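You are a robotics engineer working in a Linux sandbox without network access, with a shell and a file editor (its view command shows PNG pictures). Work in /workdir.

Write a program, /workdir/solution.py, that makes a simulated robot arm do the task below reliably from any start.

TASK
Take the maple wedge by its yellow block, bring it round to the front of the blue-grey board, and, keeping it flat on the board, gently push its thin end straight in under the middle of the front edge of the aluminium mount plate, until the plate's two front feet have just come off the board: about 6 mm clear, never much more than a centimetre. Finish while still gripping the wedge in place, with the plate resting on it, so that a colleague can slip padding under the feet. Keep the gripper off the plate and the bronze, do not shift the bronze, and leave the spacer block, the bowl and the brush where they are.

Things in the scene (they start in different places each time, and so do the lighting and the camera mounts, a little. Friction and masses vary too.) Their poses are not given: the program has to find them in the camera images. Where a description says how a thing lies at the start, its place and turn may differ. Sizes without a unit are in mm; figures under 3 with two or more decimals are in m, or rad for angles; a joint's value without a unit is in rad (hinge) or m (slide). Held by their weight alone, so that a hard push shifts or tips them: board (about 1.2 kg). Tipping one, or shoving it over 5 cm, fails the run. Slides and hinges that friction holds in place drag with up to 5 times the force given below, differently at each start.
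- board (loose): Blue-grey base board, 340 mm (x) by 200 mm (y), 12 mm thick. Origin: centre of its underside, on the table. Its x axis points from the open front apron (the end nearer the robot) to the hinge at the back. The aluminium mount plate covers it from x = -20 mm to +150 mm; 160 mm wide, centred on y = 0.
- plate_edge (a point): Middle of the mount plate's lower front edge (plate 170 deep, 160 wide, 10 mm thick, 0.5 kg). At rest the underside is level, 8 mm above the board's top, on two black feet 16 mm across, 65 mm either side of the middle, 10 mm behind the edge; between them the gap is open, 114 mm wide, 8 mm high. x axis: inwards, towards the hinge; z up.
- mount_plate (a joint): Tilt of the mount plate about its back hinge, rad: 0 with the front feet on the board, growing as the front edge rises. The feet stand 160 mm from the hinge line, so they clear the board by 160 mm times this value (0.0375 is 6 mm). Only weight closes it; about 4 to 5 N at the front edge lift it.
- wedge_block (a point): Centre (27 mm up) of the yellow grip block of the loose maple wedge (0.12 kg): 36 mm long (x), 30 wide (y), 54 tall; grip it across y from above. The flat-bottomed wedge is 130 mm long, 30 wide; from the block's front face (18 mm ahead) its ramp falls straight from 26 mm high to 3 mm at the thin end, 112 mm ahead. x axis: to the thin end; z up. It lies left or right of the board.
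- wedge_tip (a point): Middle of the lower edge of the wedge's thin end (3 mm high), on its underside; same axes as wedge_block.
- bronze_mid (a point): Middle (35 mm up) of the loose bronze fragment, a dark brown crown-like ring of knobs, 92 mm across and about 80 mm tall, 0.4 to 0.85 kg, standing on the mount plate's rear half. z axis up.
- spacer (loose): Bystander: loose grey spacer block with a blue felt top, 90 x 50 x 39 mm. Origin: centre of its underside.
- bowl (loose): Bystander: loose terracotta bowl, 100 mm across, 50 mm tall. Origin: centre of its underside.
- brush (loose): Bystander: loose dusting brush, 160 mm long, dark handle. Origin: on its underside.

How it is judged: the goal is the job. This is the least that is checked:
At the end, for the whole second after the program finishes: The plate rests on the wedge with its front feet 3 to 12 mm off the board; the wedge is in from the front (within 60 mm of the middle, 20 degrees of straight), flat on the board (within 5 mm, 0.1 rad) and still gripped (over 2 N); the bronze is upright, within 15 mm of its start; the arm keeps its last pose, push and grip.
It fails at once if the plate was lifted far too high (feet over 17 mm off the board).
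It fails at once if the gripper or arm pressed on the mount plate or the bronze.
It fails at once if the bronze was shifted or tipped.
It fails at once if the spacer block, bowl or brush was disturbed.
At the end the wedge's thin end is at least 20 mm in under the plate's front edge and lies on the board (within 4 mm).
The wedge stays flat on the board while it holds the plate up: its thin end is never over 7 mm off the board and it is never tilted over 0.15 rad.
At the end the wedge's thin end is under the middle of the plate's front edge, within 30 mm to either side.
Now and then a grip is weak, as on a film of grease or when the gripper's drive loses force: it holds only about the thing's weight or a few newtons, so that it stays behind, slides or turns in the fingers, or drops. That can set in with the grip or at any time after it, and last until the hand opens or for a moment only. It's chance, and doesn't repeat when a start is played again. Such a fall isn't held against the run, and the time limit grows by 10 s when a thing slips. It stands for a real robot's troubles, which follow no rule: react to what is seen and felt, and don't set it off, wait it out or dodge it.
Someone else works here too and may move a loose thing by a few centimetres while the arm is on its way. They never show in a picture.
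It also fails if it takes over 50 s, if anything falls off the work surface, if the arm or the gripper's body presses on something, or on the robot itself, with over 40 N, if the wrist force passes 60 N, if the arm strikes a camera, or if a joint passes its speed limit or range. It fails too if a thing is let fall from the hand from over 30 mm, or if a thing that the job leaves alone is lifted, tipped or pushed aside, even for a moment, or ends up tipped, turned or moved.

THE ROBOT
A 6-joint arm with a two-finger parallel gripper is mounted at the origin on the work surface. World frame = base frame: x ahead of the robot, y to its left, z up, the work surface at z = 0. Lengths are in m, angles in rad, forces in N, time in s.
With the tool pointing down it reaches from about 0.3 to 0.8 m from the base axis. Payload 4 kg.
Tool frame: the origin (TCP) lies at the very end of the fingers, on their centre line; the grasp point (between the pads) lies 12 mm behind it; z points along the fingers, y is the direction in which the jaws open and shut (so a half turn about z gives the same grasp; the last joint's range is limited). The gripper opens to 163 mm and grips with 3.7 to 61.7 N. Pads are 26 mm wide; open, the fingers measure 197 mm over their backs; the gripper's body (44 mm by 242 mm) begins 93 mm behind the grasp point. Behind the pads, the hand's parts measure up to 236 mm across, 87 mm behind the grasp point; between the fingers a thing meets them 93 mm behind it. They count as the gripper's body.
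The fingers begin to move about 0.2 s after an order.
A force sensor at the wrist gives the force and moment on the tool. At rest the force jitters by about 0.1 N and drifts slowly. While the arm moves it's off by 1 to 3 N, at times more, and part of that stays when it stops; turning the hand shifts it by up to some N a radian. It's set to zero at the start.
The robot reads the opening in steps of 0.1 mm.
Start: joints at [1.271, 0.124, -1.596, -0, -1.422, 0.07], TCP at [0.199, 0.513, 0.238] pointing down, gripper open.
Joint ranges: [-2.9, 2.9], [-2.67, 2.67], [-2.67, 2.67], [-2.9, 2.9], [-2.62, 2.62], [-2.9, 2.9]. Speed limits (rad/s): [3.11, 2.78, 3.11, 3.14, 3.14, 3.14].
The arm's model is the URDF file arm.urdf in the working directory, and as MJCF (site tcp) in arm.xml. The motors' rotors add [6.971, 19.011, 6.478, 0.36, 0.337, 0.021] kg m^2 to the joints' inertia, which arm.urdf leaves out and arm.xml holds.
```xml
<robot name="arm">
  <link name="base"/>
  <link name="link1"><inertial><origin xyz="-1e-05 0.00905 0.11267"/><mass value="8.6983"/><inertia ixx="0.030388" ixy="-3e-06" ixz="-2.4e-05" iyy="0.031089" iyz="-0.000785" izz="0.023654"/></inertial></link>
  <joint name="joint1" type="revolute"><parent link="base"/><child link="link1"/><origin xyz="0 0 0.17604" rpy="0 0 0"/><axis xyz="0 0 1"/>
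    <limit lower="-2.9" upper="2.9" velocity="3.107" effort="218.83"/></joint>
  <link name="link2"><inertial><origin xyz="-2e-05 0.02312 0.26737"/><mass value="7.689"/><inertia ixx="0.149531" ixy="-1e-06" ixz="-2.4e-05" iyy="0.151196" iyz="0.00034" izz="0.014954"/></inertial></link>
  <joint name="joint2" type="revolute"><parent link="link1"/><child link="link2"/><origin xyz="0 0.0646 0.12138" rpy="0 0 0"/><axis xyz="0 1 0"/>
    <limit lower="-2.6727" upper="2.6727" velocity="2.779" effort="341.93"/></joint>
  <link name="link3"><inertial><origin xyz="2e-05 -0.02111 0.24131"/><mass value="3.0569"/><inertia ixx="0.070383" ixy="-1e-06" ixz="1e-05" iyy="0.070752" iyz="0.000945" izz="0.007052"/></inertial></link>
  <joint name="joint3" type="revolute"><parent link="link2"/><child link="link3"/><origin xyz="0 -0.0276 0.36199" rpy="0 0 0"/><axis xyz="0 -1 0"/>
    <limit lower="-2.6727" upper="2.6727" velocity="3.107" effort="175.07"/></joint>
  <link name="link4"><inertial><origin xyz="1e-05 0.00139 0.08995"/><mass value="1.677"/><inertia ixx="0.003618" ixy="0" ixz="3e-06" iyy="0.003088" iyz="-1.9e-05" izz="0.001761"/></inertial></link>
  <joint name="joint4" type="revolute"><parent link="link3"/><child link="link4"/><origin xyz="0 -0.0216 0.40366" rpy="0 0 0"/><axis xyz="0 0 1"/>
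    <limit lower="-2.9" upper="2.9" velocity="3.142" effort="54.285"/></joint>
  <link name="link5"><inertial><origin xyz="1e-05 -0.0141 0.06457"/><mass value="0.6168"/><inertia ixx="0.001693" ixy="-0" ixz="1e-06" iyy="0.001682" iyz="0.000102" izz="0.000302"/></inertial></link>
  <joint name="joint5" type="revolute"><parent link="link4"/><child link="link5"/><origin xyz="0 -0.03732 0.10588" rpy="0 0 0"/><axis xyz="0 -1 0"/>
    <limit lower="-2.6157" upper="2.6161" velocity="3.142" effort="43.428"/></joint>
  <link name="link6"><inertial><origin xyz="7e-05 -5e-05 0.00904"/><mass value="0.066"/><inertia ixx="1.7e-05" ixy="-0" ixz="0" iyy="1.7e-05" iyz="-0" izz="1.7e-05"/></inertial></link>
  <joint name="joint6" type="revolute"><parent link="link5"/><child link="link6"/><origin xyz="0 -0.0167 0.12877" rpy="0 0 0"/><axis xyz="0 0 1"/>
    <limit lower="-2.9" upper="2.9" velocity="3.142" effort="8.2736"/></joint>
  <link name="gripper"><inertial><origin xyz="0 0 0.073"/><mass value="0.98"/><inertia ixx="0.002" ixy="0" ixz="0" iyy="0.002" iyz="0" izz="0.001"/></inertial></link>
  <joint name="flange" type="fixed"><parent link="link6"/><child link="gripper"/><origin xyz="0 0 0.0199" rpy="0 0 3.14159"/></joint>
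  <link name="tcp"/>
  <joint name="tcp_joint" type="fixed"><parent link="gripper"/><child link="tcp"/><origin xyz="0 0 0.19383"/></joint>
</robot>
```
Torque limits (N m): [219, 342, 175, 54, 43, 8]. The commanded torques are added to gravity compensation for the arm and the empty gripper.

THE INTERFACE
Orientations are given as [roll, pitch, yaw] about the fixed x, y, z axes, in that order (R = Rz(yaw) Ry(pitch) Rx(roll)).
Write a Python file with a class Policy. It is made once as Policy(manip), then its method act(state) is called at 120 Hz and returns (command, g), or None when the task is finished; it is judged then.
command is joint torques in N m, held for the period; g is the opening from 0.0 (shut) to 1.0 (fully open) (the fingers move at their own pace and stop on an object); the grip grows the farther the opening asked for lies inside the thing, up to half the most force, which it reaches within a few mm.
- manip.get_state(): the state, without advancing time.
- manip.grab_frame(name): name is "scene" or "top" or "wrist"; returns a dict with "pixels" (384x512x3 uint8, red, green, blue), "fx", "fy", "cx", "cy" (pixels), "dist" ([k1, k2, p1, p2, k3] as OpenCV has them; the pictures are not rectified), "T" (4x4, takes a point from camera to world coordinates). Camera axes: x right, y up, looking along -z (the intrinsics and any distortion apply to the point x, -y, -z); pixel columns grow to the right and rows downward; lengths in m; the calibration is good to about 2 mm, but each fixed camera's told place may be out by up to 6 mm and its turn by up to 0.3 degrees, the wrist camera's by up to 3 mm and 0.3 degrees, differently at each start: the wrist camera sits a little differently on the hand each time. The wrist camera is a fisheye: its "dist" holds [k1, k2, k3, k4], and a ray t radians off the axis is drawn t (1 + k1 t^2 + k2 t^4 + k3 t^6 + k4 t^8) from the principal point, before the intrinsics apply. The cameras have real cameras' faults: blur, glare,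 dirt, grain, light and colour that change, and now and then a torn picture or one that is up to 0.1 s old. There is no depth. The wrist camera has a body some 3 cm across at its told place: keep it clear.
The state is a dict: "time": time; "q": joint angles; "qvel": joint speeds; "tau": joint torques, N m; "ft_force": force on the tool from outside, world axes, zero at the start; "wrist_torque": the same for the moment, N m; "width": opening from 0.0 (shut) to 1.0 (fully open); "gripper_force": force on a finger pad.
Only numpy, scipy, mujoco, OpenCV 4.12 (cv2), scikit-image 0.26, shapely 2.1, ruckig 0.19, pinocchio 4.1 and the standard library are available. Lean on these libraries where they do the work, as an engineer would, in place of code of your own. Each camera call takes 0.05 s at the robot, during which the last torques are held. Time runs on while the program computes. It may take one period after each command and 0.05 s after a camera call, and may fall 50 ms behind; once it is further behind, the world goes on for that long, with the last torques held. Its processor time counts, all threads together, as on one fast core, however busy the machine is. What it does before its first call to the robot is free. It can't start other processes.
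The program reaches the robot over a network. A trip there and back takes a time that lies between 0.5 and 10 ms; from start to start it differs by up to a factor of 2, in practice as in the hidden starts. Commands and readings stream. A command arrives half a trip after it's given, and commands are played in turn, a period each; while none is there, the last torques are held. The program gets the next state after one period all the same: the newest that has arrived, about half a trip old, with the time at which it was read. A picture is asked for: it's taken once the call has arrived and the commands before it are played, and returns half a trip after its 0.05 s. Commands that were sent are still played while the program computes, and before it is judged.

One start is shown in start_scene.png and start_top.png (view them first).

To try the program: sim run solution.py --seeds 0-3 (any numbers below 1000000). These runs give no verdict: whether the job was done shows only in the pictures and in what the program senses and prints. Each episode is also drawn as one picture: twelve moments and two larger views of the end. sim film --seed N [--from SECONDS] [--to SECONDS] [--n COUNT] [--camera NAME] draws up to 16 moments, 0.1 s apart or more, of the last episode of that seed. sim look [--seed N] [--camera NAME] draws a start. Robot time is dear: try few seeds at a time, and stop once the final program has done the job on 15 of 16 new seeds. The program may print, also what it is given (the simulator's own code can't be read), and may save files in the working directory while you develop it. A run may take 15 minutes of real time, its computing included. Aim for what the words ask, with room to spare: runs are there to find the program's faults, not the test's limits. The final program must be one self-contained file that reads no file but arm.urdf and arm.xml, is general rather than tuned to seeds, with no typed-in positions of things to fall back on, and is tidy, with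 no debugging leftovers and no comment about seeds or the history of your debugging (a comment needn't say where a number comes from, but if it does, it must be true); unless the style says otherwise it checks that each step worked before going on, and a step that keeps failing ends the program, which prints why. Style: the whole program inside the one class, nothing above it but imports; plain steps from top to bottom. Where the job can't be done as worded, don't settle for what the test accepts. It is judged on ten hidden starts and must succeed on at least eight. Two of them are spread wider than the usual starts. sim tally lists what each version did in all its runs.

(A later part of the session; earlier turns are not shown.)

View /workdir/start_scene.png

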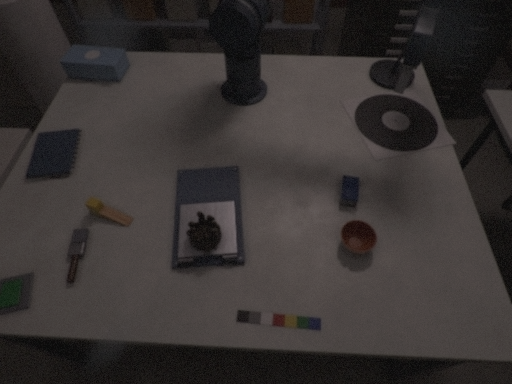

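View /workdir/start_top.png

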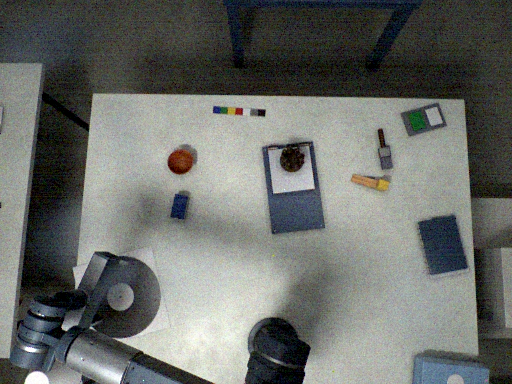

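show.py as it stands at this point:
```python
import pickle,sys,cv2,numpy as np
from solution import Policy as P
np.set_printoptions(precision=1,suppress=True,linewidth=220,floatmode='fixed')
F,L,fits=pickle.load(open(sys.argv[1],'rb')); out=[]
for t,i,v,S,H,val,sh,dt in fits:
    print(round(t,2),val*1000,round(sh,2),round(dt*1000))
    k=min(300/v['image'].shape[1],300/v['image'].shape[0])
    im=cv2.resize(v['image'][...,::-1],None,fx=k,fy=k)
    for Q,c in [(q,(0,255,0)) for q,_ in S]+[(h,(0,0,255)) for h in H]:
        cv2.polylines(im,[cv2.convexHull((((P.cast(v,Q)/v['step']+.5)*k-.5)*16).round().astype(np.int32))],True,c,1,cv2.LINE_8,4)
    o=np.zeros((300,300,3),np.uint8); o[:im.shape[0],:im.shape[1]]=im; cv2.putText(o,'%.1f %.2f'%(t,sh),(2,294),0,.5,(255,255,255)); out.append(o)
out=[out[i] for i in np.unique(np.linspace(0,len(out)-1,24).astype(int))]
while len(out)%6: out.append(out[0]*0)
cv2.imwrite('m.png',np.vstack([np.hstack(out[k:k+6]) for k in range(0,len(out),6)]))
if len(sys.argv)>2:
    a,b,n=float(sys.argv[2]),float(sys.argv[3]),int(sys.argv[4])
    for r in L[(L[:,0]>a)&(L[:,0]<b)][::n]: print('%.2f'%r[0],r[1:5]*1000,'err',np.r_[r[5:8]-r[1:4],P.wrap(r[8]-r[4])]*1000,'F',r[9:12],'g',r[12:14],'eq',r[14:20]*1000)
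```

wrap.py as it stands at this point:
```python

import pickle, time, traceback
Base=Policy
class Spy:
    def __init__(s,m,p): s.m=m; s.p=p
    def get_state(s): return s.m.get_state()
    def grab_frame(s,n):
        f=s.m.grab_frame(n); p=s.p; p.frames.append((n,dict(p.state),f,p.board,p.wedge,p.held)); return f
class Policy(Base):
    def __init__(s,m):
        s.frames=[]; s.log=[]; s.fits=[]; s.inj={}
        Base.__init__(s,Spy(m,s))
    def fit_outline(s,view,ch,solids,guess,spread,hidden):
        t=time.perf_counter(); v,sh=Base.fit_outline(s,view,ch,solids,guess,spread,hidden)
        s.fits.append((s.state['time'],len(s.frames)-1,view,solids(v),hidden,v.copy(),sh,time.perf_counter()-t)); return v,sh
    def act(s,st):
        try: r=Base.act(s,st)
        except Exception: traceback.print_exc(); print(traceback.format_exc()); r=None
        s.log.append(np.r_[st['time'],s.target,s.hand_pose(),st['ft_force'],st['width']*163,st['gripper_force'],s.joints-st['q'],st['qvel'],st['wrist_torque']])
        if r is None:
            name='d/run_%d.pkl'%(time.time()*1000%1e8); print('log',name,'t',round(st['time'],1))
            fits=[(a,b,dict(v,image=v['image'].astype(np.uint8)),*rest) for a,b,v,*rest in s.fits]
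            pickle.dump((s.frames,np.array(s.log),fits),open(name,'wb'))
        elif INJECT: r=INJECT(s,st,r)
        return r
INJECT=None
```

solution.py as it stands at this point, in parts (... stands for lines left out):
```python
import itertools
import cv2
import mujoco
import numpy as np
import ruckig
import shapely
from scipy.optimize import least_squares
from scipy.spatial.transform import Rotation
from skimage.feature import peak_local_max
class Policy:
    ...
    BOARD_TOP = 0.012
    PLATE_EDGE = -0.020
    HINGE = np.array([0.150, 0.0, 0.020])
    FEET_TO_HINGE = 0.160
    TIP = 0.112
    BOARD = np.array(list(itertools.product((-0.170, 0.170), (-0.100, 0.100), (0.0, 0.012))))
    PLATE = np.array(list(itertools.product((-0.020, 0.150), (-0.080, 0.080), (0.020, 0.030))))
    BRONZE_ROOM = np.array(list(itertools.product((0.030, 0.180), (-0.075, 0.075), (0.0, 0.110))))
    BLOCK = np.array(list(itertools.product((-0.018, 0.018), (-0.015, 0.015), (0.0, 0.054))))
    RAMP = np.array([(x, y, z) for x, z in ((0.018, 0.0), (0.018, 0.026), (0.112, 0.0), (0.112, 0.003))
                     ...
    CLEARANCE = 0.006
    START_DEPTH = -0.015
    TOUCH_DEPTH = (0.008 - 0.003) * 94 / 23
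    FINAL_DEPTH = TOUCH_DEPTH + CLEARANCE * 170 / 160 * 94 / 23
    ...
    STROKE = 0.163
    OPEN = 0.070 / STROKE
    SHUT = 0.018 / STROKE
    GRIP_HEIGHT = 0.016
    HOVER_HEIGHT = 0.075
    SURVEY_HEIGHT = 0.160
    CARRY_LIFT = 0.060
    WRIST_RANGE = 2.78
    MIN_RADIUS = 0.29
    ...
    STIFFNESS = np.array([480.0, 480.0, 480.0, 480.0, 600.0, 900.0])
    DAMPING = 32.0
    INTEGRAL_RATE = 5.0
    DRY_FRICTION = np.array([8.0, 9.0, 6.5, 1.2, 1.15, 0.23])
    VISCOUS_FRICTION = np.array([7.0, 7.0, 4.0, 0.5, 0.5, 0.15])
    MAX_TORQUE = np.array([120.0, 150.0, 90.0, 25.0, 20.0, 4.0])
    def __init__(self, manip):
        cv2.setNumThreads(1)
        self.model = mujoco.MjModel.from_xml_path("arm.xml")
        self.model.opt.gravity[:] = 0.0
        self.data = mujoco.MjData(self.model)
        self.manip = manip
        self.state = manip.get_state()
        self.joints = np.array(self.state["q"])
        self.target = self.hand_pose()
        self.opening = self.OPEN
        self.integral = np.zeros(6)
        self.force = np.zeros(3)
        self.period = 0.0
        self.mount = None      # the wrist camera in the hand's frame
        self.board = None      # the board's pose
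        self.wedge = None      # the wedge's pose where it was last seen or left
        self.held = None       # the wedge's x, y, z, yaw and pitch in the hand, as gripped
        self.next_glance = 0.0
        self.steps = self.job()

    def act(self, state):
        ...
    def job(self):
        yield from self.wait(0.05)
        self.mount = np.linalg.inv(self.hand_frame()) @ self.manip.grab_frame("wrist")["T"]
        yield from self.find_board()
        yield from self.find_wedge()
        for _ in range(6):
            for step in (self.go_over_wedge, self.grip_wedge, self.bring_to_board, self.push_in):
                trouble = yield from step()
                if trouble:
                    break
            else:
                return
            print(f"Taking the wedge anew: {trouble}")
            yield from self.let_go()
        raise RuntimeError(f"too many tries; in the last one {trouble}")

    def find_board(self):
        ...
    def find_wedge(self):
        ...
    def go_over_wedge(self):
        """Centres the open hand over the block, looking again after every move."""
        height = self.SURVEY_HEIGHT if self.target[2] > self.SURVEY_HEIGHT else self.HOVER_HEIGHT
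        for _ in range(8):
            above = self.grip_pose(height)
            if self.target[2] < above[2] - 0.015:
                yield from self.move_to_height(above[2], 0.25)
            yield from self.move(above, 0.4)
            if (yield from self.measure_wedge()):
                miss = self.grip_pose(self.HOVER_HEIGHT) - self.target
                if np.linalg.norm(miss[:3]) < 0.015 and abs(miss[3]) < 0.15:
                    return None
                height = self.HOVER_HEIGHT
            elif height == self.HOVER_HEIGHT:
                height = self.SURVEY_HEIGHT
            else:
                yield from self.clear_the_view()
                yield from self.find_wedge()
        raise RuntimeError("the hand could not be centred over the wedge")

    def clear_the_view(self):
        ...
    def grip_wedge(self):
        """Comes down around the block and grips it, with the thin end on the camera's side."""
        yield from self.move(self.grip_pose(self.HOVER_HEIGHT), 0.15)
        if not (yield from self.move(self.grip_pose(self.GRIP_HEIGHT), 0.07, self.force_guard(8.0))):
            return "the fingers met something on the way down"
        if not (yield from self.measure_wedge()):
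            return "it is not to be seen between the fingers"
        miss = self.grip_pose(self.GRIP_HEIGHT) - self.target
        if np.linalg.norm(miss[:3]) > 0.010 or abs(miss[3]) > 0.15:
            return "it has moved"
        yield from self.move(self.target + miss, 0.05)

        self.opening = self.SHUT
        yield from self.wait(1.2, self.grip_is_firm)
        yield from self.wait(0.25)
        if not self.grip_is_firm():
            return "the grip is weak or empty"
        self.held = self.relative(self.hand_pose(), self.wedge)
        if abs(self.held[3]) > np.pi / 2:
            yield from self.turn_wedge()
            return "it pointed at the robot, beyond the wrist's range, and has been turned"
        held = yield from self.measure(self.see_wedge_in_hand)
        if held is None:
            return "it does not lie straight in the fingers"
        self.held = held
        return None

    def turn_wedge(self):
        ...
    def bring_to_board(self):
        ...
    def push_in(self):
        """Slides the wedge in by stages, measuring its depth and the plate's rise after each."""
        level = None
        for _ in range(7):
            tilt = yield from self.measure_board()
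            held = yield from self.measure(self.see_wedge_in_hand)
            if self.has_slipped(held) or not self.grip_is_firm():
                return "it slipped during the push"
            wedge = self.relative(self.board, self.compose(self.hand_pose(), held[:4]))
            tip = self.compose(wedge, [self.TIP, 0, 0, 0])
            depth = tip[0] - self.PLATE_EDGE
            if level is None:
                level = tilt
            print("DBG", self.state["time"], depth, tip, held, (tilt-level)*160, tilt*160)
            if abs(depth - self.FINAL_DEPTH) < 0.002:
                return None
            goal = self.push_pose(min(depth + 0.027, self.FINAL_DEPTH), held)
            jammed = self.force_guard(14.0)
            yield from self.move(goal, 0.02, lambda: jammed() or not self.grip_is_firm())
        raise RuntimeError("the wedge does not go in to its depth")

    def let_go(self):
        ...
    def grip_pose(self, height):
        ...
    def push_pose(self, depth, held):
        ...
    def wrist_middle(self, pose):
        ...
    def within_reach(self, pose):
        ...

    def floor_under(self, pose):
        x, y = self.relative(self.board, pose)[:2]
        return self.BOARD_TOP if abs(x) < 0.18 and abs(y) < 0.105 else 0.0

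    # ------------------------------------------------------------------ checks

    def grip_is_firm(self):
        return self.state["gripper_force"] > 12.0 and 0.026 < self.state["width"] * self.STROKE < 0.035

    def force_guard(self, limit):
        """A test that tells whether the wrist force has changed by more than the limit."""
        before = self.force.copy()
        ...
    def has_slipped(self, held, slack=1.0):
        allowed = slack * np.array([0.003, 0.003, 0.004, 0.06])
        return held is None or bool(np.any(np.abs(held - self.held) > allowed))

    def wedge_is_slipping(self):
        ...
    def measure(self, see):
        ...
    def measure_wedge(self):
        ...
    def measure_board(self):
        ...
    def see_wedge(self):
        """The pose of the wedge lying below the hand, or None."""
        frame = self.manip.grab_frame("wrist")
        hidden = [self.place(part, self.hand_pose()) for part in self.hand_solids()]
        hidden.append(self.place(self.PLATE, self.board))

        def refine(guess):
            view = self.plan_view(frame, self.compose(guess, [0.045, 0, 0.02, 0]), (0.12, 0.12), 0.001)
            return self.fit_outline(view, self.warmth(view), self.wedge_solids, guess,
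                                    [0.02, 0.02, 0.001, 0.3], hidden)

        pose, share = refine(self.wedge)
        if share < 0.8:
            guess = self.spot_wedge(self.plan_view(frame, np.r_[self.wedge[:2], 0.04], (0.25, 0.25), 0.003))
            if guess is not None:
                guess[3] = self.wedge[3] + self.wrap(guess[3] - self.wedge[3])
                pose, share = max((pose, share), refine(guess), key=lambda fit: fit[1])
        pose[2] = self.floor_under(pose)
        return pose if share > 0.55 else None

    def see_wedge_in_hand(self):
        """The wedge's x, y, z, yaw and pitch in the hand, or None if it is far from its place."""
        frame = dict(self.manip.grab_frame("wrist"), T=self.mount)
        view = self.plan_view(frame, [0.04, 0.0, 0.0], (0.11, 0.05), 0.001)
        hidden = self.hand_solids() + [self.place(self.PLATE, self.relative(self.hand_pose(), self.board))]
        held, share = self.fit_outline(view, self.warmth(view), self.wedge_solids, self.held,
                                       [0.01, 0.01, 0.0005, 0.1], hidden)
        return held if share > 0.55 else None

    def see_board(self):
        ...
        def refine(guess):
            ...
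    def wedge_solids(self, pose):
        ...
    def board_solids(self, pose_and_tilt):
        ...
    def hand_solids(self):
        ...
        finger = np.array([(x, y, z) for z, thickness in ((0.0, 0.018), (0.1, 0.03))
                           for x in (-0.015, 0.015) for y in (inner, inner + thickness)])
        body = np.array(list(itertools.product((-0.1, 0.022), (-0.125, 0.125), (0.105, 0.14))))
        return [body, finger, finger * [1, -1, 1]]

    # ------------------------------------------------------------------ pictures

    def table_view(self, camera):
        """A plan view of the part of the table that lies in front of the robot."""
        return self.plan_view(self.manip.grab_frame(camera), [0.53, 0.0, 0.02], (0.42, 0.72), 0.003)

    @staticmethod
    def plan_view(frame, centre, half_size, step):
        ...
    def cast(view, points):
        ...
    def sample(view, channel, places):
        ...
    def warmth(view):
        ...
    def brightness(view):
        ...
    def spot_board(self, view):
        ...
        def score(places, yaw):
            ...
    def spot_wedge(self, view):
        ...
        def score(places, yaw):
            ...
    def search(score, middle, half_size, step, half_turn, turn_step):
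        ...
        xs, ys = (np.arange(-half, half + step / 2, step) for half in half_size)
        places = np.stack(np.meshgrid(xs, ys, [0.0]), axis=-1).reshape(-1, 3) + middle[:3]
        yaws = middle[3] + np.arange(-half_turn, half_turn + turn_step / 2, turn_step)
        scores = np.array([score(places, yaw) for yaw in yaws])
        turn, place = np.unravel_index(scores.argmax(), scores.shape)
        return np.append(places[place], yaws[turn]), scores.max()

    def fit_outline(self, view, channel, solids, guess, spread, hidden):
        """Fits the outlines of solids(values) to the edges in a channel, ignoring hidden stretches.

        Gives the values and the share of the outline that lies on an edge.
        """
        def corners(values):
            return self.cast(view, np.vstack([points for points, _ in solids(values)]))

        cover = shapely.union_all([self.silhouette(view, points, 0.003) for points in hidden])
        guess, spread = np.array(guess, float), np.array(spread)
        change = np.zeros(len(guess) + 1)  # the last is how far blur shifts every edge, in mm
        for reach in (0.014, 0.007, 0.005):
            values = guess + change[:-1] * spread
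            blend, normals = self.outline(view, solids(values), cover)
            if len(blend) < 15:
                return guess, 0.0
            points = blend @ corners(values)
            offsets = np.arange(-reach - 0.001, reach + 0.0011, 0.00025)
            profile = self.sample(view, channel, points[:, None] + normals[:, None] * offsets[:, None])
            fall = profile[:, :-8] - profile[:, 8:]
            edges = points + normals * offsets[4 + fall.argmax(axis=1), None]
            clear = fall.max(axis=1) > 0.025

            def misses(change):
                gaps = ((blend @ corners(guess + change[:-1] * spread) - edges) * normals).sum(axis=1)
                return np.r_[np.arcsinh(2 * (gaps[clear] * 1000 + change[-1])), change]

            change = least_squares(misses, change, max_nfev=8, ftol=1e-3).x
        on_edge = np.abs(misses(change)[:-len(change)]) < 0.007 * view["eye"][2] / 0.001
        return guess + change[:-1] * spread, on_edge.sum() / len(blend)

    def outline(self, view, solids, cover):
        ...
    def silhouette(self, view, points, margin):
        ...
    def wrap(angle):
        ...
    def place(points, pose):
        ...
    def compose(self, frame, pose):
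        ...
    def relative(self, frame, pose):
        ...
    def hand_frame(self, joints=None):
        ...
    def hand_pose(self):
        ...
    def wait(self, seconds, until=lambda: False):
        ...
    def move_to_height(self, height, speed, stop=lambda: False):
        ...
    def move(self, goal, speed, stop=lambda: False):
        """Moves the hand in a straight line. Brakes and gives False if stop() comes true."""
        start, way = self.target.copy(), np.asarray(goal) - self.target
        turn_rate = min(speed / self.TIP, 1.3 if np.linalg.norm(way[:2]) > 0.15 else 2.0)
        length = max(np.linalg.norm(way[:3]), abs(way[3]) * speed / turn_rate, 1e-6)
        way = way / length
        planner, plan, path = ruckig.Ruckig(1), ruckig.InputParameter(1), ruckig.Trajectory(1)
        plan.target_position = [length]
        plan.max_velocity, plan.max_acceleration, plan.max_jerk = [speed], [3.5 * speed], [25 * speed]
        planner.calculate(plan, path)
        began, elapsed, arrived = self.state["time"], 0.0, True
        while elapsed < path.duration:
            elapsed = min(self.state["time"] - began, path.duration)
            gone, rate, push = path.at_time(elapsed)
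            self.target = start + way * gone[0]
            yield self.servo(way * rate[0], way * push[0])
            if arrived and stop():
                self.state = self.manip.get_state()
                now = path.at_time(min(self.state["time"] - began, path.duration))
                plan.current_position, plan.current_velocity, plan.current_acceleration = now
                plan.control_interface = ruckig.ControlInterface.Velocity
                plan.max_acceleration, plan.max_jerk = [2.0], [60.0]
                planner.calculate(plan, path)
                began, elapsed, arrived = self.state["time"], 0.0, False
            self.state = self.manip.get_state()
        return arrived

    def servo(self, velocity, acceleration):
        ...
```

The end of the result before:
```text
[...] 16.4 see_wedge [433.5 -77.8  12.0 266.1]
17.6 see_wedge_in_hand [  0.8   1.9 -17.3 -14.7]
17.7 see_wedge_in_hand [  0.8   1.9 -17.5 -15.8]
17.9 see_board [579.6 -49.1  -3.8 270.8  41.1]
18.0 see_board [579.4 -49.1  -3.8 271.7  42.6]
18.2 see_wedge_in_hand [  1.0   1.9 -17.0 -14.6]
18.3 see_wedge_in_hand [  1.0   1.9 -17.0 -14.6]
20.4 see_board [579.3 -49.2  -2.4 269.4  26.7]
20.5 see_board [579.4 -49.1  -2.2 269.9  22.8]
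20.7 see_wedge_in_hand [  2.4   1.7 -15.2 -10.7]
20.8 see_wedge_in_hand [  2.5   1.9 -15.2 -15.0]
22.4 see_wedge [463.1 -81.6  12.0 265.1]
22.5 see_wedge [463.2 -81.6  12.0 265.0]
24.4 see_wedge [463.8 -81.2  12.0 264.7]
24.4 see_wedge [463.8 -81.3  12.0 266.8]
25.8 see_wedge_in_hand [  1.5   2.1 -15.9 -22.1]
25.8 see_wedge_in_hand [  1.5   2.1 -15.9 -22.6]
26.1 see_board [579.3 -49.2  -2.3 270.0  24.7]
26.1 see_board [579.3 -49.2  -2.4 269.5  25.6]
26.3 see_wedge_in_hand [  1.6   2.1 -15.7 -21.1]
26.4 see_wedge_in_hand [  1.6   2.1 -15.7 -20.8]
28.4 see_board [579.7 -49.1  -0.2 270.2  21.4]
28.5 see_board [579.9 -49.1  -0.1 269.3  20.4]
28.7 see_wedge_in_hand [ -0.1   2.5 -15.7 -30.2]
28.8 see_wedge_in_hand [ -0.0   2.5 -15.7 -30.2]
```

```bash
cd /workdir; python - <<'E'
s=open('solution.py').read()
def rep(a,b,n=1):
    global s
    assert s.count(a)>=1,a
    s=s.replace(a,b)
rep("def fit_outline(self, view, channel, solids, guess, spread, hidden):","def fit_outline(self, view, channel, solids, guess, spread, hidden, bleed=0.0):")
rep('''        Gives the values and the share of the outline that lies on an edge.
''','''        spread is how far each value may be expected to lie from the guess, and bleed how far blur
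        may shift all edges. Gives the values and the share of the outline that lies on an edge.
''')
rep("  # the last is how far blur shifts every edge, in mm","")
rep("np.arcsinh(2 * (gaps[clear] * 1000 + change[-1]))","np.arcsinh((gaps[clear] + change[-1] * bleed) / 0.0005)")
rep('np.abs(misses(change)[:-len(change)]) < 0.007 * view["eye"][2] / 0.001','0.0005 * np.abs(np.sinh(misses(change)[:-len(change)])) < 0.008 * view["eye"][2]')
rep("0.3], hidden)","0.3], hidden, bleed=0.0005)")
rep("0.1], hidden)","0.1], hidden, bleed=0.0005)")
rep("[0.003, 0.003, 0.004, 0.06]","[0.004, 0.003, 0.004, 0.06]")
rep("held[:4]","held")
rep("the wedge's x, y, z, yaw and pitch in the hand","the wedge's pose in the hand")
rep("The wedge's x, y, z, yaw and pitch in the hand","The wedge's pose in the hand")
rep('''        height = self.SURVEY_HEIGHT if''','''        if self.fingers_flank_block() and (yield from self.measure_wedge()) and self.fingers_flank_block():
            return None
        height = self.SURVEY_HEIGHT if''')
rep('''        yield from self.move(self.grip_pose(self.HOVER_HEIGHT), 0.15)
        if not (yield from self.move(self.grip_pose(self.GRIP_HEIGHT), 0.07, self.force_guard(8.0))):
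            return "the fingers met something on the way down"
        if not (yield from self.measure_wedge()):
            return "it is not to be seen between the fingers"
        miss = self.grip_pose(self.GRIP_HEIGHT) - self.target
        if np.linalg.norm(miss[:3]) > 0.010 or abs(miss[3]) > 0.15:
            return "it has moved"
        yield from self.move(self.target + miss, 0.05)
''','''        if not self.fingers_flank_block():
            yield from self.move(self.grip_pose(self.HOVER_HEIGHT - 0.01), 0.2)
            if not (yield from self.move(self.grip_pose(self.GRIP_HEIGHT), 0.06, self.force_guard(6.0))):
                return "the fingers met something on the way down"
            if not ((yield from self.measure_wedge()) and self.fingers_flank_block()):
                return "it does not lie between the fingers"
        yield from self.move(self.grip_pose(self.GRIP_HEIGHT), 0.06, self.force_guard(6.0))
''')
rep('''    def grip_is_firm(self):''','''    def fingers_flank_block(self):
        miss = self.relative(self.target, self.grip_pose(self.GRIP_HEIGHT))
        return bool(np.all(np.abs(miss) < [0.035, 0.012, 0.015, 0.2]))

    def grip_is_firm(self):''')
rep('''            yield self.servo(way * rate[0], way * push[0])
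            if arrived and stop():
                self.state = self.manip.get_state()
''','''            yield self.servo(way * rate[0], way * push[0])
            if arrived and stop():
''')
rep('''            self.state = self.manip.get_state()
        return arrived''','''        return arrived''')
rep("self.manip.grab_frame(","self.picture(")
rep('''    def table_view(self''','''    def picture(self, camera):
        frame = self.manip.grab_frame(camera)
        self.state = self.manip.get_state()
        return frame

    def table_view(self''')
rep('print("DBG", self.state["time"], depth, tip, held, (tilt-level)*160, tilt*160)','print("DBG", self.state["time"], np.round(np.r_[depth, tip[1:], held, (tilt-level)*.160, tilt*.160, self.board]*1000,1).tolist())')
open('solution.py','w').write(s)
s=open('wrap.py').read()
rep("spread,hidden)","spread,hidden,**k)")
open('wrap.py','w').write(s)
E
cat solution.py wrap.py > dev.py; sim run dev.py --seeds 2; python show.py $(ls -t d/run*|head -1) 12 50 12 | tail -n 110
```

```text
seed 2: ran (25.94 s, 0.12 s of it while the program computed)
  peaks (forces smoothed over 0.04 s; joint_speed as a share of its limit): {'wrist_N': 39.04, 'joint_speed': 0.58}; upsets: ['wedge was moved 19 mm at 2.4 s']
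  printed:
    DBG 16.8167 [-15.6, -0.2, 8.7, -1.7, 0.7, -0.4, -19.0, -0.3, 0.0, 3.4, 560.2, 69.1, -0.0, -244.6]
    DBG 19.2917 [13.7, -0.0, 10.4, -1.0, 2.2, -0.3, -17.2, -2.0, -0.1, 3.3, 559.3, 69.3, -0.0, -245.6]
    DBG 21.75 [40.3, -0.2, 10.4, -2.7, 0.8, -0.2, -17.2, -3.7, 4.2, 7.6, 558.4, 69.7, -0.0, -245.0]
    DBG 23.1917 [40.2, -0.1, 10.4, -2.5, 0.8, -0.2, -17.2, -3.3, 4.1, 7.5, 564.6, 68.2, -0.0, -243.2]
    DBG 24.6333 [46.3, 0.3, 10.4, 3.8, 0.8, -0.4, -17.2, 0.1, 5.3, 8.7, 564.5, 68.2, -0.0, -243.0]
    log d/run_88421356.pkl t 24.6
seed 2 drawn, picture: /workdir/pics/film_3_2.png
1 run
12.01 [ 392.8  -17.0   61.4 -252.6] err [ 0.0  0.0  0.0 -0.0] F [-0.3 -0.5 -0.7] g [29.8 30.8] eq [-0.1  0.0 -0.0 -0.0  0.1 -0.1]
12.11 [ 396.3   -3.6   59.4 -252.6] err [ 0.0  0.0  0.0 -0.0] F [-0.4  0.0 -1.7] g [29.8 30.8] eq [-0.0 -0.1 -0.1 -0.0  0.0 -0.0]
12.27 [ 402.0   17.6   56.3 -252.6] err [-0.2 -0.0 -0.1 -0.1] F [ 0.4 -1.1 -0.9] g [29.8 30.8] eq [ 0.0 -0.2  0.1 -0.0  0.1 -0.0]
12.37 [ 405.5   31.0   54.3 -252.6] err [0.1 0.0 0.0 0.0] F [-0.5  0.3 -1.3] g [29.8 30.8] eq [-0.0 -0.0 -0.1 -0.0 -0.1 -0.0]
12.47 [ 411.1   52.3   51.2 -252.6] err [0.1 0.1 0.1 0.0] F [-0.4 -1.2 -1.2] g [29.8 30.8] eq [17.5 10.6  7.3 -0.0  3.2 17.5]
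12.62 [ 414.6   65.7   49.2 -252.6] err [0.0 0.0 0.0 0.0] F [-0.5 -1.1 -0.8] g [29.8 30.8] eq [-0.0 -0.0 -0.0 -0.0 -0.1  0.0]
12.72 [ 418.2   79.1   47.2 -252.6] err [-0.0 -0.0 -0.0 -0.1] F [ 0.8 -0.8 -0.7] g [29.8 30.8] eq [ 0.0 -0.1  0.0 -0.0 -0.0 -0.1]
12.89 [ 423.4   98.8   44.3 -252.6] err [-0.0  0.3 -0.2  0.2] F [-0.3  1.3 -1.4] g [29.8 30.8] eq [-0.7 -0.8 -0.4 -0.0 -0.0 -0.5]
12.99 [ 425.1  105.3   43.3 -252.6] err [ 0.1 -0.1  0.1 -0.3] F [ 0.1  0.1 -1.0] g [29.8 30.8] eq [ 0.4  0.2  0.0 -0.1 -0.1  0.1]
13.15 [ 425.7  107.5   43.0 -252.6] err [-0.0 -0.2  0.1 -0.6] F [ 0.0 -0.3 -1.3] g [29.8 30.8] eq [ 0.6  0.4  0.2 -0.0  0.1  0.0]
13.25 [ 425.7  107.5   43.0 -252.6] err [-0.0 -0.2  0.1 -0.6] F [-0.4 -0.1 -0.9] g [29.8 30.8] eq [ 0.6  0.4  0.2 -0.0  0.1 -0.0]
13.41 [ 425.7  107.5   43.0 -252.6] err [-0.0 -0.2  0.1 -0.6] F [-0.1 -0.2 -1.4] g [29.8 30.8] eq [ 0.6  0.4  0.2 -0.0  0.1  0.0]
13.57 [ 425.7  107.5   43.0 -252.6] err [-0.0 -0.2  0.1 -0.6] F [-0.1 -0.3 -1.3] g [29.8 30.8] eq [ 0.6  0.4  0.2 -0.0  0.1 -0.0]
13.73 [ 425.7  107.5   43.0 -252.6] err [-0.1 -0.3 -0.0 -0.6] F [-0.1 -0.1 -1.1] g [29.8 30.8] eq [ 0.6  0.2  0.2 -0.0  0.1 -0.0]
13.89 [ 425.7  107.5   43.0 -252.6] err [-0.1 -0.3 -0.0 -0.6] F [-0.2 -0.5 -1.4] g [29.8 30.8] eq [ 0.6  0.2  0.2 -0.0  0.2 -0.0]
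13.99 [ 425.4  107.5   42.7 -252.4] err [ 0.3 -0.1  0.2 -0.6] F [ 0.1 -0.2 -1.0] g [29.8 30.8] eq [ 0.5 -0.0 -0.6 -0.0  0.1 -0.1]
14.09 [ 424.6  107.3   41.7 -251.7] err [ 0.2  0.4 -0.1  0.0] F [ 0.3 -0.3 -1.1] g [29.8 30.8] eq [-0.6 -0.7 -0.6 -0.0 -0.4 -0.6]
14.19 [ 423.0  106.9   39.9 -250.5] err [-0.1  0.4 -0.2 -0.4] F [-0.2 -0.1 -0.8] g [29.8 30.8] eq [-1.0 -0.7 -0.2 -0.0 -0.2 -1.4]
14.29 [ 421.1  106.5   37.6 -249.1] err [-0.1  0.3 -0.1 -1.7] F [-0.1 -0.1 -1.7] g [29.8 30.8] eq [-0.8 -0.3 -0.1 -0.0 -0.1 -2.4]
14.39 [ 419.2  106.1   35.4 -247.6] err [-0.0  0.2 -0.0 -0.0] F [-0.0 -0.5 -1.3] g [29.8 30.8] eq [-0.4 -0.1 -0.0 -0.0 -0.1 -0.4]
14.49 [ 417.6  105.7   33.5 -246.3] err [-0.0  0.0 -0.0 -0.2] F [ 0.1 -0.3 -1.2] g [29.8 30.8] eq [-0.0 -0.1 -0.0 -0.0 -0.0 -0.3]
14.59 [ 416.7  105.5   32.4 -245.6] err [ 0.1 -0.1  0.0 -0.9] F [-0.2  0.1 -1.0] g [29.8 30.8] eq [ 0.2 -0.0 -0.1 -0.0 -0.0 -0.6]
14.69 [ 416.3  105.4   32.0 -245.3] err [-0.0 -0.1 -0.1 -1.1] F [ 0.0 -0.0 -1.2] g [29.8 30.8] eq [ 0.3 -0.2 -0.0 -0.0  0.1 -0.8]
14.79 [ 416.3  105.4   32.0 -245.3] err [ 0.0 -0.1 -0.0 -1.1] F [-0.1 -0.4 -1.1] g [29.8 30.8] eq [ 0.3 -0.2 -0.1 -0.0  0.1 -0.8]
14.89 [ 416.3  105.4   32.0 -245.3] err [ 0.0 -0.1 -0.0 -1.1] F [-0.2  0.1 -1.3] g [29.8 30.8] eq [ 0.3 -0.2 -0.1 -0.0  0.1 -0.8]
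14.99 [ 416.3  105.4   32.0 -245.3] err [ 0.0 -0.1 -0.0 -1.1] F [-0.1 -0.2 -1.1] g [29.8 30.8] eq [ 0.3 -0.2 -0.1 -0.0  0.1 -0.8]
15.09 [ 416.3  105.4   32.0 -245.3] err [ 0.0 -0.1 -0.0 -1.2] F [-0.3 -0.1 -1.2] g [29.8 30.8] eq [ 0.3 -0.2 -0.1 -0.0  0.2 -0.8]
15.19 [ 416.3  105.4   31.9 -245.3] err [ 0.0 -0.1  0.1 -1.1] F [-0.1 -0.2 -1.2] g [29.8 30.8] eq [ 0.3  0.0 -0.2 -0.0  0.4 -0.8]
15.29 [ 416.3  105.4   31.6 -245.3] err [ 0.3 -0.0  0.3 -1.1] F [-0.2 -0.2 -0.8] g [29.8 30.8] eq [ 0.3  0.5 -0.3 -0.0  0.1 -0.8]
15.39 [ 416.3  105.4   31.2 -245.3] err [ 0.4  0.0  0.3 -1.2] F [-0.1 -0.1 -1.0] g [29.8 30.8] eq [ 0.3  0.4 -0.3 -0.0 -0.4 -0.8]
15.49 [ 416.3  105.4   30.7 -245.3] err [ 0.1 -0.1  0.0 -1.2] F [-0.2 -0.0 -0.6] g [29.8 30.8] eq [ 0.3  0.2  0.1 -0.1 -0.2 -0.8]
15.59 [ 416.3  105.4   30.2 -245.3] err [ 0.1 -0.1  0.0 -1.1] F [-0.2  0.0 -0.8] g [29.8 30.8] eq [ 0.3  0.1  0.0 -0.0 -0.1 -0.8]
15.69 [ 416.3  105.4   29.7 -245.3] err [ 0.1 -0.1  0.0 -1.2] F [-0.1  0.1 -0.8] g [29.8 30.8] eq [ 0.3  0.0  0.0 -0.0 -0.1 -0.8]
15.79 [ 416.3  105.4   29.2 -245.3] err [ 0.0 -0.1 -0.0 -1.2] F [-0.3 -0.1 -0.8] g [29.8 30.8] eq [ 0.3 -0.0 -0.0 -0.0 -0.0 -0.8]
15.89 [ 416.3  105.4   28.7 -245.3] err [ 0.0 -0.1  0.0 -1.1] F [-0.2 -0.0 -0.9] g [29.8 30.8] eq [ 0.2  0.0  0.0 -0.0  0.0 -0.8]
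15.99 [ 416.3  105.4   28.2 -245.3] err [-0.0  0.0 -0.0 -0.8] F [-0.4 -0.2 -0.9] g [29.8 30.8] eq [-0.1  0.0  0.0 -0.1  0.0 -0.8]
16.09 [ 416.3  105.4   27.7 -245.3] err [ 0.0  0.1  0.0 -0.7] F [-0.4  0.3  0.2] g [29.8 30.8] eq [-0.1  0.0 -0.0 -0.0 -0.0 -0.8]
16.19 [ 416.3  105.4   27.6 -245.3] err [ 0.0  0.1  0.1 -0.7] F [-1.8 -0.1  8.5] g [29.8 30.8] eq [-0.1 -0.0 -0.2 -0.0  0.2 -0.8]
16.36 [ 416.3  105.4   27.6 -245.3] err [ 0.0  0.1  0.1 -0.7] F [-2.0 -0.1  8.4] g [29.8 30.8] eq [-0.1  0.0 -0.2 -0.0  0.2 -0.8]
16.52 [ 416.3  105.4   27.6 -245.3] err [ 0.0  0.1  0.1 -0.7] F [-1.9 -0.2  8.5] g [29.8 30.8] eq [-0.1 -0.0 -0.2 -0.0  0.2 -0.8]
16.62 [ 416.3  105.4   27.6 -245.3] err [ 0.0  0.1  0.1 -0.7] F [-2.0 -0.1  8.4] g [29.8 30.8] eq [-0.1  0.0 -0.2 -0.0  0.2 -0.8]
16.84 [ 416.3  105.4   27.6 -245.3] err [ 0.0  0.1  0.1 -0.7] F [-1.9 -0.3  8.4] g [29.8 30.8] eq [-0.1  0.0 -0.2 -0.0  0.2 -0.8]
16.94 [ 416.5  105.4   27.6 -245.3] err [-0.1  0.1  0.1  2.3] F [-1.0 -0.5 10.3] g [29.8 30.8] eq [-0.3  0.3  0.1 -0.0  0.1  2.0]
17.04 [ 417.2  105.2   27.6 -245.3] err [-0.2  0.5  0.1  8.2] F [-3.1 -0.4 12.8] g [29.8 30.8] eq [-1.2  0.4  0.2 -0.0  0.2  6.9]
17.14 [ 418.6  104.8   27.6 -245.2] err [-0.1  0.6  0.1  6.4] F [-3.1  1.1 12.4] g [29.8 30.8] eq [-1.4  0.1 -0.0 -0.0  0.1  5.1]
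17.24 [ 420.4  104.4   27.6 -245.1] err [0.0 0.3 0.1 3.3] F [-3.4  1.0 13.4] g [29.8 30.8] eq [-0.7  0.1 -0.1 -0.0 -0.0  2.6]
17.34 [ 422.4  103.9   27.6 -245.1] err [0.1 0.2 0.1 0.3] F [-3.4  1.2 13.6] g [29.8 30.8] eq [-0.3  0.1 -0.1 -0.0 -0.2 -0.0]
17.44 [ 424.3  103.4   27.6 -245.0] err [0.1 0.1 0.1 0.2] F [-3.7  0.5 13.6] g [29.8 30.8] eq [-0.1  0.1 -0.1 -0.0 -0.3  0.1]
17.54 [ 426.3  102.9   27.6 -244.9] err [-0.0  0.0  0.1  0.5] F [-3.5  0.9 15.1] g [29.8 30.8] eq [-0.0  0.1 -0.1 -0.0  0.2  0.5]
17.64 [ 428.2  102.5   27.6 -244.9] err [-0.1 -0.0  0.1  0.3] F [-3.8  0.4 14.7] g [29.8 30.8] eq [-0.0  0.1 -0.1 -0.0  0.5  0.3]
17.74 [ 430.1  102.0   27.6 -244.8] err [-0.0  0.0  0.1  0.0] F [-3.8  0.1 15.7] g [29.8 30.8] eq [-0.0  0.0 -0.1 -0.0  0.2  0.0]
17.84 [ 432.1  101.5   27.6 -244.7] err [-0.2 -0.0  0.1  0.2] F [-4.0  1.0 16.7] g [29.8 30.8] eq [-0.1  0.1 -0.1 -0.0  0.7  0.2]
17.94 [ 434.0  101.0   27.6 -244.7] err [-0.1 -0.0  0.1  0.0] F [-4.0  0.5 16.2] g [29.8 30.8] eq [ 0.1  0.1 -0.1 -0.0  0.5  0.1]
18.04 [ 436.0  100.5   27.6 -244.6] err [-0.1 -0.0  0.1 -0.2] F [-4.5  0.4 17.9] g [29.8 30.8] eq [ 0.0  0.0 -0.1 -0.0  0.4 -0.1]
18.14 [ 437.9  100.1   27.6 -244.5] err [-0.2 -0.0  0.1  0.2] F [-4.2  1.0 18.5] g [29.8 30.8] eq [-0.0  0.0 -0.1 -0.0  0.7  0.1]
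18.24 [ 439.8   99.6   27.6 -244.4] err [-0.1 -0.0  0.1 -0.0] F [-3.9  1.3 19.3] g [29.8 30.8] eq [ 0.0  0.0 -0.1 -0.0  0.5  0.0]
18.34 [ 441.4   99.2   27.6 -244.4] err [-0.0 -0.0  0.1 -0.2] F [-4.1  0.9 19.4] g [29.8 30.8] eq [ 0.0  0.0 -0.1 -0.0  0.3 -0.2]
18.44 [ 442.3   99.0   27.6 -244.4] err [-0.0  0.0  0.0 -0.2] F [-4.7  1.0 20.8] g [29.8 30.8] eq [-0.0  0.1 -0.0 -0.0  0.1 -0.2]
18.54 [ 442.5   98.9   27.6 -244.4] err [-0.0  0.1  0.0 -0.3] F [-5.2 -0.3 22.0] g [29.8 30.8] eq [-0.2  0.1 -0.0 -0.0  0.1 -0.4]
18.64 [ 442.5   98.9   27.6 -244.3] err [-0.0  0.1  0.0 -0.3] F [-5.0  0.0 21.8] g [29.8 30.8] eq [-0.2  0.1  0.0 -0.0  0.1 -0.4]
18.74 [ 442.5   98.9   27.6 -244.3] err [-0.0  0.1  0.1 -0.3] F [-5.0  0.0 22.0] g [29.8 30.8] eq [-0.2  0.1  0.0 -0.0  0.1 -0.4]
18.97 [ 442.5   98.9   27.6 -244.3] err [-0.0  0.1  0.0 -0.3] F [-4.9  0.1 21.8] g [29.8 30.8] eq [-0.2  0.1  0.0 -0.0  0.1 -0.4]
19.07 [ 442.5   98.9   27.6 -244.3] err [-0.0  0.1  0.0 -0.3] F [-5.0 -0.2 22.1] g [29.8 30.8] eq [-0.2  0.1  0.0 -0.0  0.1 -0.4]
19.29 [ 442.5   98.9   27.6 -244.3] err [-0.0  0.1  0.0 -0.3] F [-5.1 -0.2 21.9] g [29.8 30.8] eq [-0.2  0.1  0.0 -0.0  0.1 -0.4]
19.39 [ 442.6   98.9   27.6 -244.3] err [-0.1  0.1  0.0 -0.3] F [-6.7 -0.1 26.5] g [29.8 30.8] eq [-0.3  0.2  0.1 -0.0  0.1 -0.5]
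19.49 [ 443.2   98.7   27.6 -244.3] err [ 0.2 -0.1  0.0  0.8] F [-5.6  1.8 22.9] g [29.8 30.8] eq [ 0.3 -0.2 -0.3 -0.0 -0.0  1.1]
19.59 [ 444.4   98.4   27.6 -244.3] err [ 0.0 -0.2  0.0  1.1] F [-6.0  1.6 23.2] g [29.8 30.8] eq [ 0.4 -0.2 -0.3 -0.0  0.6  1.6]
19.69 [ 446.2   98.0   27.6 -244.2] err [-0.2 -0.2  0.0  0.4] F [-5.8  0.9 24.0] g [29.8 30.8] eq [ 0.3 -0.1 -0.2 -0.0  1.1  0.7]
19.79 [ 448.1   97.5   27.6 -244.2] err [-0.3 -0.1  0.0  0.1] F [-5.6  1.2 24.2] g [29.8 30.8] eq [ 0.1  0.0 -0.1 -0.0  1.0  0.2]
19.89 [ 450.1   97.0   27.6 -244.1] err [-0.2 -0.1  0.0 -0.2] F [-6.2  1.2 24.7] g [29.8 30.8] eq [ 0.0  0.0 -0.1 -0.0  0.7 -0.1]
19.99 [ 452.0   96.5   27.6 -244.1] err [-0.5 -0.1  0.0  0.3] F [-8.4  3.2 26.8] g [29.8 30.8] eq [-0.0  0.0 -0.0 -0.1  1.5  0.3]
20.09 [ 453.9   96.0   27.6 -244.0] err [-1.2 -0.2  0.0  1.8] F [-10.1   2.6  27.7] g [29.8 30.8] eq [-0.3  0.1  0.0 -0.1  3.6  1.6]
20.19 [ 455.9   95.5   27.6 -244.0] err [-1.0 -0.2  0.0  0.3] F [-10.0   2.5  28.8] g [29.8 30.8] eq [-0.1  0.0 -0.0 -0.1  3.2  0.2]
20.29 [ 457.8   95.1   27.6 -243.9] err [-0.9 -0.2  0.0 -0.5] F [-10.5   1.9  29.8] g [29.8 30.8] eq [ 0.0  0.0 -0.0 -0.1  2.7 -0.5]
20.39 [ 459.8   94.6   27.6 -243.9] err [-0.7 -0.2  0.0 -0.9] F [-10.1   2.3  28.6] g [29.8 30.8] eq [ 0.0  0.1 -0.0 -0.1  2.2 -0.8]
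20.49 [ 461.7   94.1   27.6 -243.8] err [-0.5 -0.1  0.0 -0.9] F [-10.0   2.3  28.3] g [29.8 30.8] eq [-0.0  0.1 -0.0 -0.1  1.7 -0.8]
20.59 [ 463.6   93.6   27.6 -243.7] err [-0.4 -0.1  0.0 -0.6] F [-10.5   1.9  30.4] g [29.8 30.8] eq [ 0.0  0.0 -0.0 -0.1  1.2 -0.5]
20.69 [ 465.6   93.1   27.6 -243.7] err [-0.2 -0.0  0.0 -0.4] F [-10.3   2.4  30.1] g [29.8 30.8] eq [ 0.0  0.0 -0.0 -0.1  0.6 -0.4]
20.79 [ 467.2   92.7   27.6 -243.6] err [-0.0  0.0  0.0 -0.4] F [-10.7   2.5  30.4] g [29.8 30.8] eq [-0.0  0.0 -0.1 -0.1  0.1 -0.3]
20.89 [ 468.3   92.4   27.6 -243.6] err [ 0.1  0.1  0.0 -0.2] F [-10.6   1.9  30.0] g [29.8 30.8] eq [-0.0  0.0 -0.0 -0.1 -0.2 -0.2]
20.99 [ 468.7   92.3   27.6 -243.6] err [ 0.1  0.1  0.0 -0.3] F [-11.9   0.9  33.1] g [29.8 30.8] eq [-0.2  0.1  0.0 -0.0 -0.2 -0.4]
21.09 [ 468.7   92.3   27.6 -243.6] err [ 0.0  0.1  0.0 -0.3] F [-11.6   1.0  32.7] g [29.8 30.8] eq [-0.2  0.1  0.1 -0.0 -0.2 -0.5]
21.19 [ 468.7   92.3   27.6 -243.6] err [ 0.0  0.1  0.0 -0.3] F [-11.4   0.8  32.7] g [29.8 30.8] eq [-0.2  0.1  0.1 -0.0 -0.3 -0.5]
21.41 [ 468.7   92.3   27.6 -243.6] err [ 0.0  0.1  0.0 -0.3] F [-11.5   0.6  32.9] g [29.8 30.8] eq [-0.2  0.1  0.1 -0.0 -0.3 -0.5]
21.51 [ 468.7   92.3   27.6 -243.6] err [ 0.0  0.1  0.0 -0.3] F [-11.5   0.9  32.7] g [29.8 30.8] eq [-0.2  0.1  0.1 -0.0 -0.3 -0.5]
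21.73 [ 468.7   92.3   27.6 -243.6] err [ 0.0  0.1  0.0 -0.3] F [-11.3   1.0  32.7] g [29.8 30.8] eq [-0.2  0.1  0.1 -0.0 -0.3 -0.5]
21.83 [ 468.7   92.3   27.6 -243.6] err [ 0.0  0.1  0.0 -0.3] F [-11.8   0.8  34.3] g [29.8 30.8] eq [-0.2  0.2  0.2 -0.0 -0.3 -0.5]
21.93 [ 469.2   92.2   27.6 -243.4] err [ 0.3  0.0  0.0 -0.2] F [-10.1   3.0  32.2] g [29.8 30.8] eq [ 0.2 -0.3 -0.4 -0.1 -0.5 -0.0]
22.03 [ 470.3   91.9   27.6 -243.0] err [ 0.4 -0.1  0.0 -0.1] F [-9.8  2.1 32.6] g [29.8 30.8] eq [ 0.6 -0.3 -0.4 -0.1 -0.7  0.5]
22.13 [ 471.8   91.6   27.6 -242.4] err [ 0.2 -0.1  0.0 -0.3] F [-10.3   2.1  33.3] g [29.8 30.8] eq [ 0.4 -0.2 -0.2 -0.1 -0.1  0.1]
22.23 [ 473.3   91.2   27.6 -241.8] err [ 0.0 -0.1  0.0 -0.6] F [-10.4   1.7  33.9] g [29.8 30.8] eq [ 0.2 -0.1 -0.1 -0.1  0.1 -0.4]
22.33 [ 474.4   90.9   27.6 -241.4] err [ 0.1 -0.0  0.0 -0.9] F [-10.1   1.5  33.3] g [29.8 30.7] eq [ 0.1  0.0 -0.0 -0.0 -0.1 -0.8]
22.43 [ 474.7   90.9   27.6 -241.2] err [ 0.1  0.0  0.0 -1.1] F [-11.0  -0.4  35.6] g [29.8 30.7] eq [-0.0  0.1  0.0 -0.0 -0.2 -1.1]
22.53 [ 474.8   90.8   27.6 -241.2] err [ 0.0  0.0  0.0 -1.1] F [-10.8  -0.5  35.1] g [29.8 30.7] eq [-0.1  0.1  0.1 -0.0 -0.2 -1.2]
22.63 [ 474.8   90.8   27.6 -241.2] err [ 0.0  0.0  0.0 -1.1] F [-10.9  -0.1  35.2] g [29.8 30.7] eq [-0.1  0.1  0.1 -0.0 -0.2 -1.2]
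22.86 [ 474.8   90.8   27.6 -241.2] err [ 0.0  0.0  0.0 -1.1] F [-10.7  -0.2  35.3] g [29.8 30.7] eq [-0.1  0.1  0.1 -0.0 -0.2 -1.2]
22.96 [ 474.8   90.8   27.6 -241.2] err [ 0.0  0.0  0.0 -1.1] F [-11.0  -0.3  35.0] g [29.8 30.7] eq [-0.1  0.1  0.1 -0.0 -0.2 -1.2]
23.18 [ 474.8   90.8   27.6 -241.2] err [ 0.0  0.0  0.0 -1.1] F [-10.7  -0.3  35.1] g [29.8 30.7] eq [-0.1  0.1  0.1 -0.0 -0.2 -1.2]
23.27 [ 474.8   90.8   27.6 -241.2] err [-0.0  0.1  0.0 -1.1] F [-11.2  -0.5  36.0] g [29.8 30.7] eq [-0.1  0.2  0.2 -0.0 -0.2 -1.2]
23.38 [ 475.3   90.7   27.6 -241.1] err [-0.0  0.0  0.0  1.4] F [-11.4   2.4  36.3] g [29.8 30.7] eq [-0.0 -0.2 -0.3 -0.1  0.4  1.4]
23.48 [ 476.4   90.4   27.6 -240.9] err [-0.1 -0.1  0.0  5.1] F [-11.8   2.8  35.9] g [29.8 30.8] eq [ 0.2 -0.3 -0.4 -0.1  0.9  5.3]
23.57 [ 477.9   90.0   27.6 -240.5] err [-0.3 -0.1  0.0  4.1] F [-11.6   2.8  36.0] g [29.8 30.8] eq [ 0.1 -0.2 -0.3 -0.1  1.3  4.2]
23.68 [ 479.4   89.6   27.6 -240.2] err [-0.3 -0.1  0.0  2.2] F [-11.4   3.0  35.4] g [29.8 30.8] eq [ 0.0 -0.0 -0.1 -0.1  0.9  2.3]
23.77 [ 480.5   89.3   27.6 -240.0] err [-0.2 -0.0  0.0  0.9] F [-11.7   2.6  36.9] g [29.8 30.8] eq [ 0.0 -0.0 -0.1 -0.1  0.6  1.0]
23.88 [ 480.8   89.2   27.6 -239.9] err [-0.2  0.0  0.0  0.5] F [-12.5   1.0  37.3] g [29.8 30.8] eq [-0.1  0.1  0.0 -0.0  0.5  0.4]
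23.98 [ 480.9   89.2   27.6 -239.9] err [-0.2  0.0  0.0  0.5] F [-12.4   1.0  37.4] g [29.8 30.8] eq [-0.1  0.1  0.1 -0.0  0.4  0.4]
24.07 [ 480.9   89.2   27.6 -239.9] err [-0.2  0.0  0.0  0.5] F [-12.3   1.0  37.5] g [29.8 30.8] eq [-0.1  0.1  0.1 -0.0  0.4  0.4]
24.30 [ 480.9   89.2   27.6 -239.9] err [-0.2  0.0  0.0  0.5] F [-12.4   1.2  37.5] g [29.8 30.8] eq [-0.1  0.1  0.1 -0.0  0.4  0.4]
24.40 [ 480.9   89.2   27.6 -239.9] err [-0.2  0.0  0.0  0.5] F [-12.4   1.0  37.4] g [29.8 30.8] eq [-0.1  0.1  0.1 -0.0  0.4  0.4]
24.62 [ 480.9   89.2   27.6 -239.9] err [-0.2  0.0  0.0  0.5] F [-12.3   1.1  37.5] g [29.8 30.8] eq [-0.1  0.1  0.1 -0.0  0.4  0.4]
```

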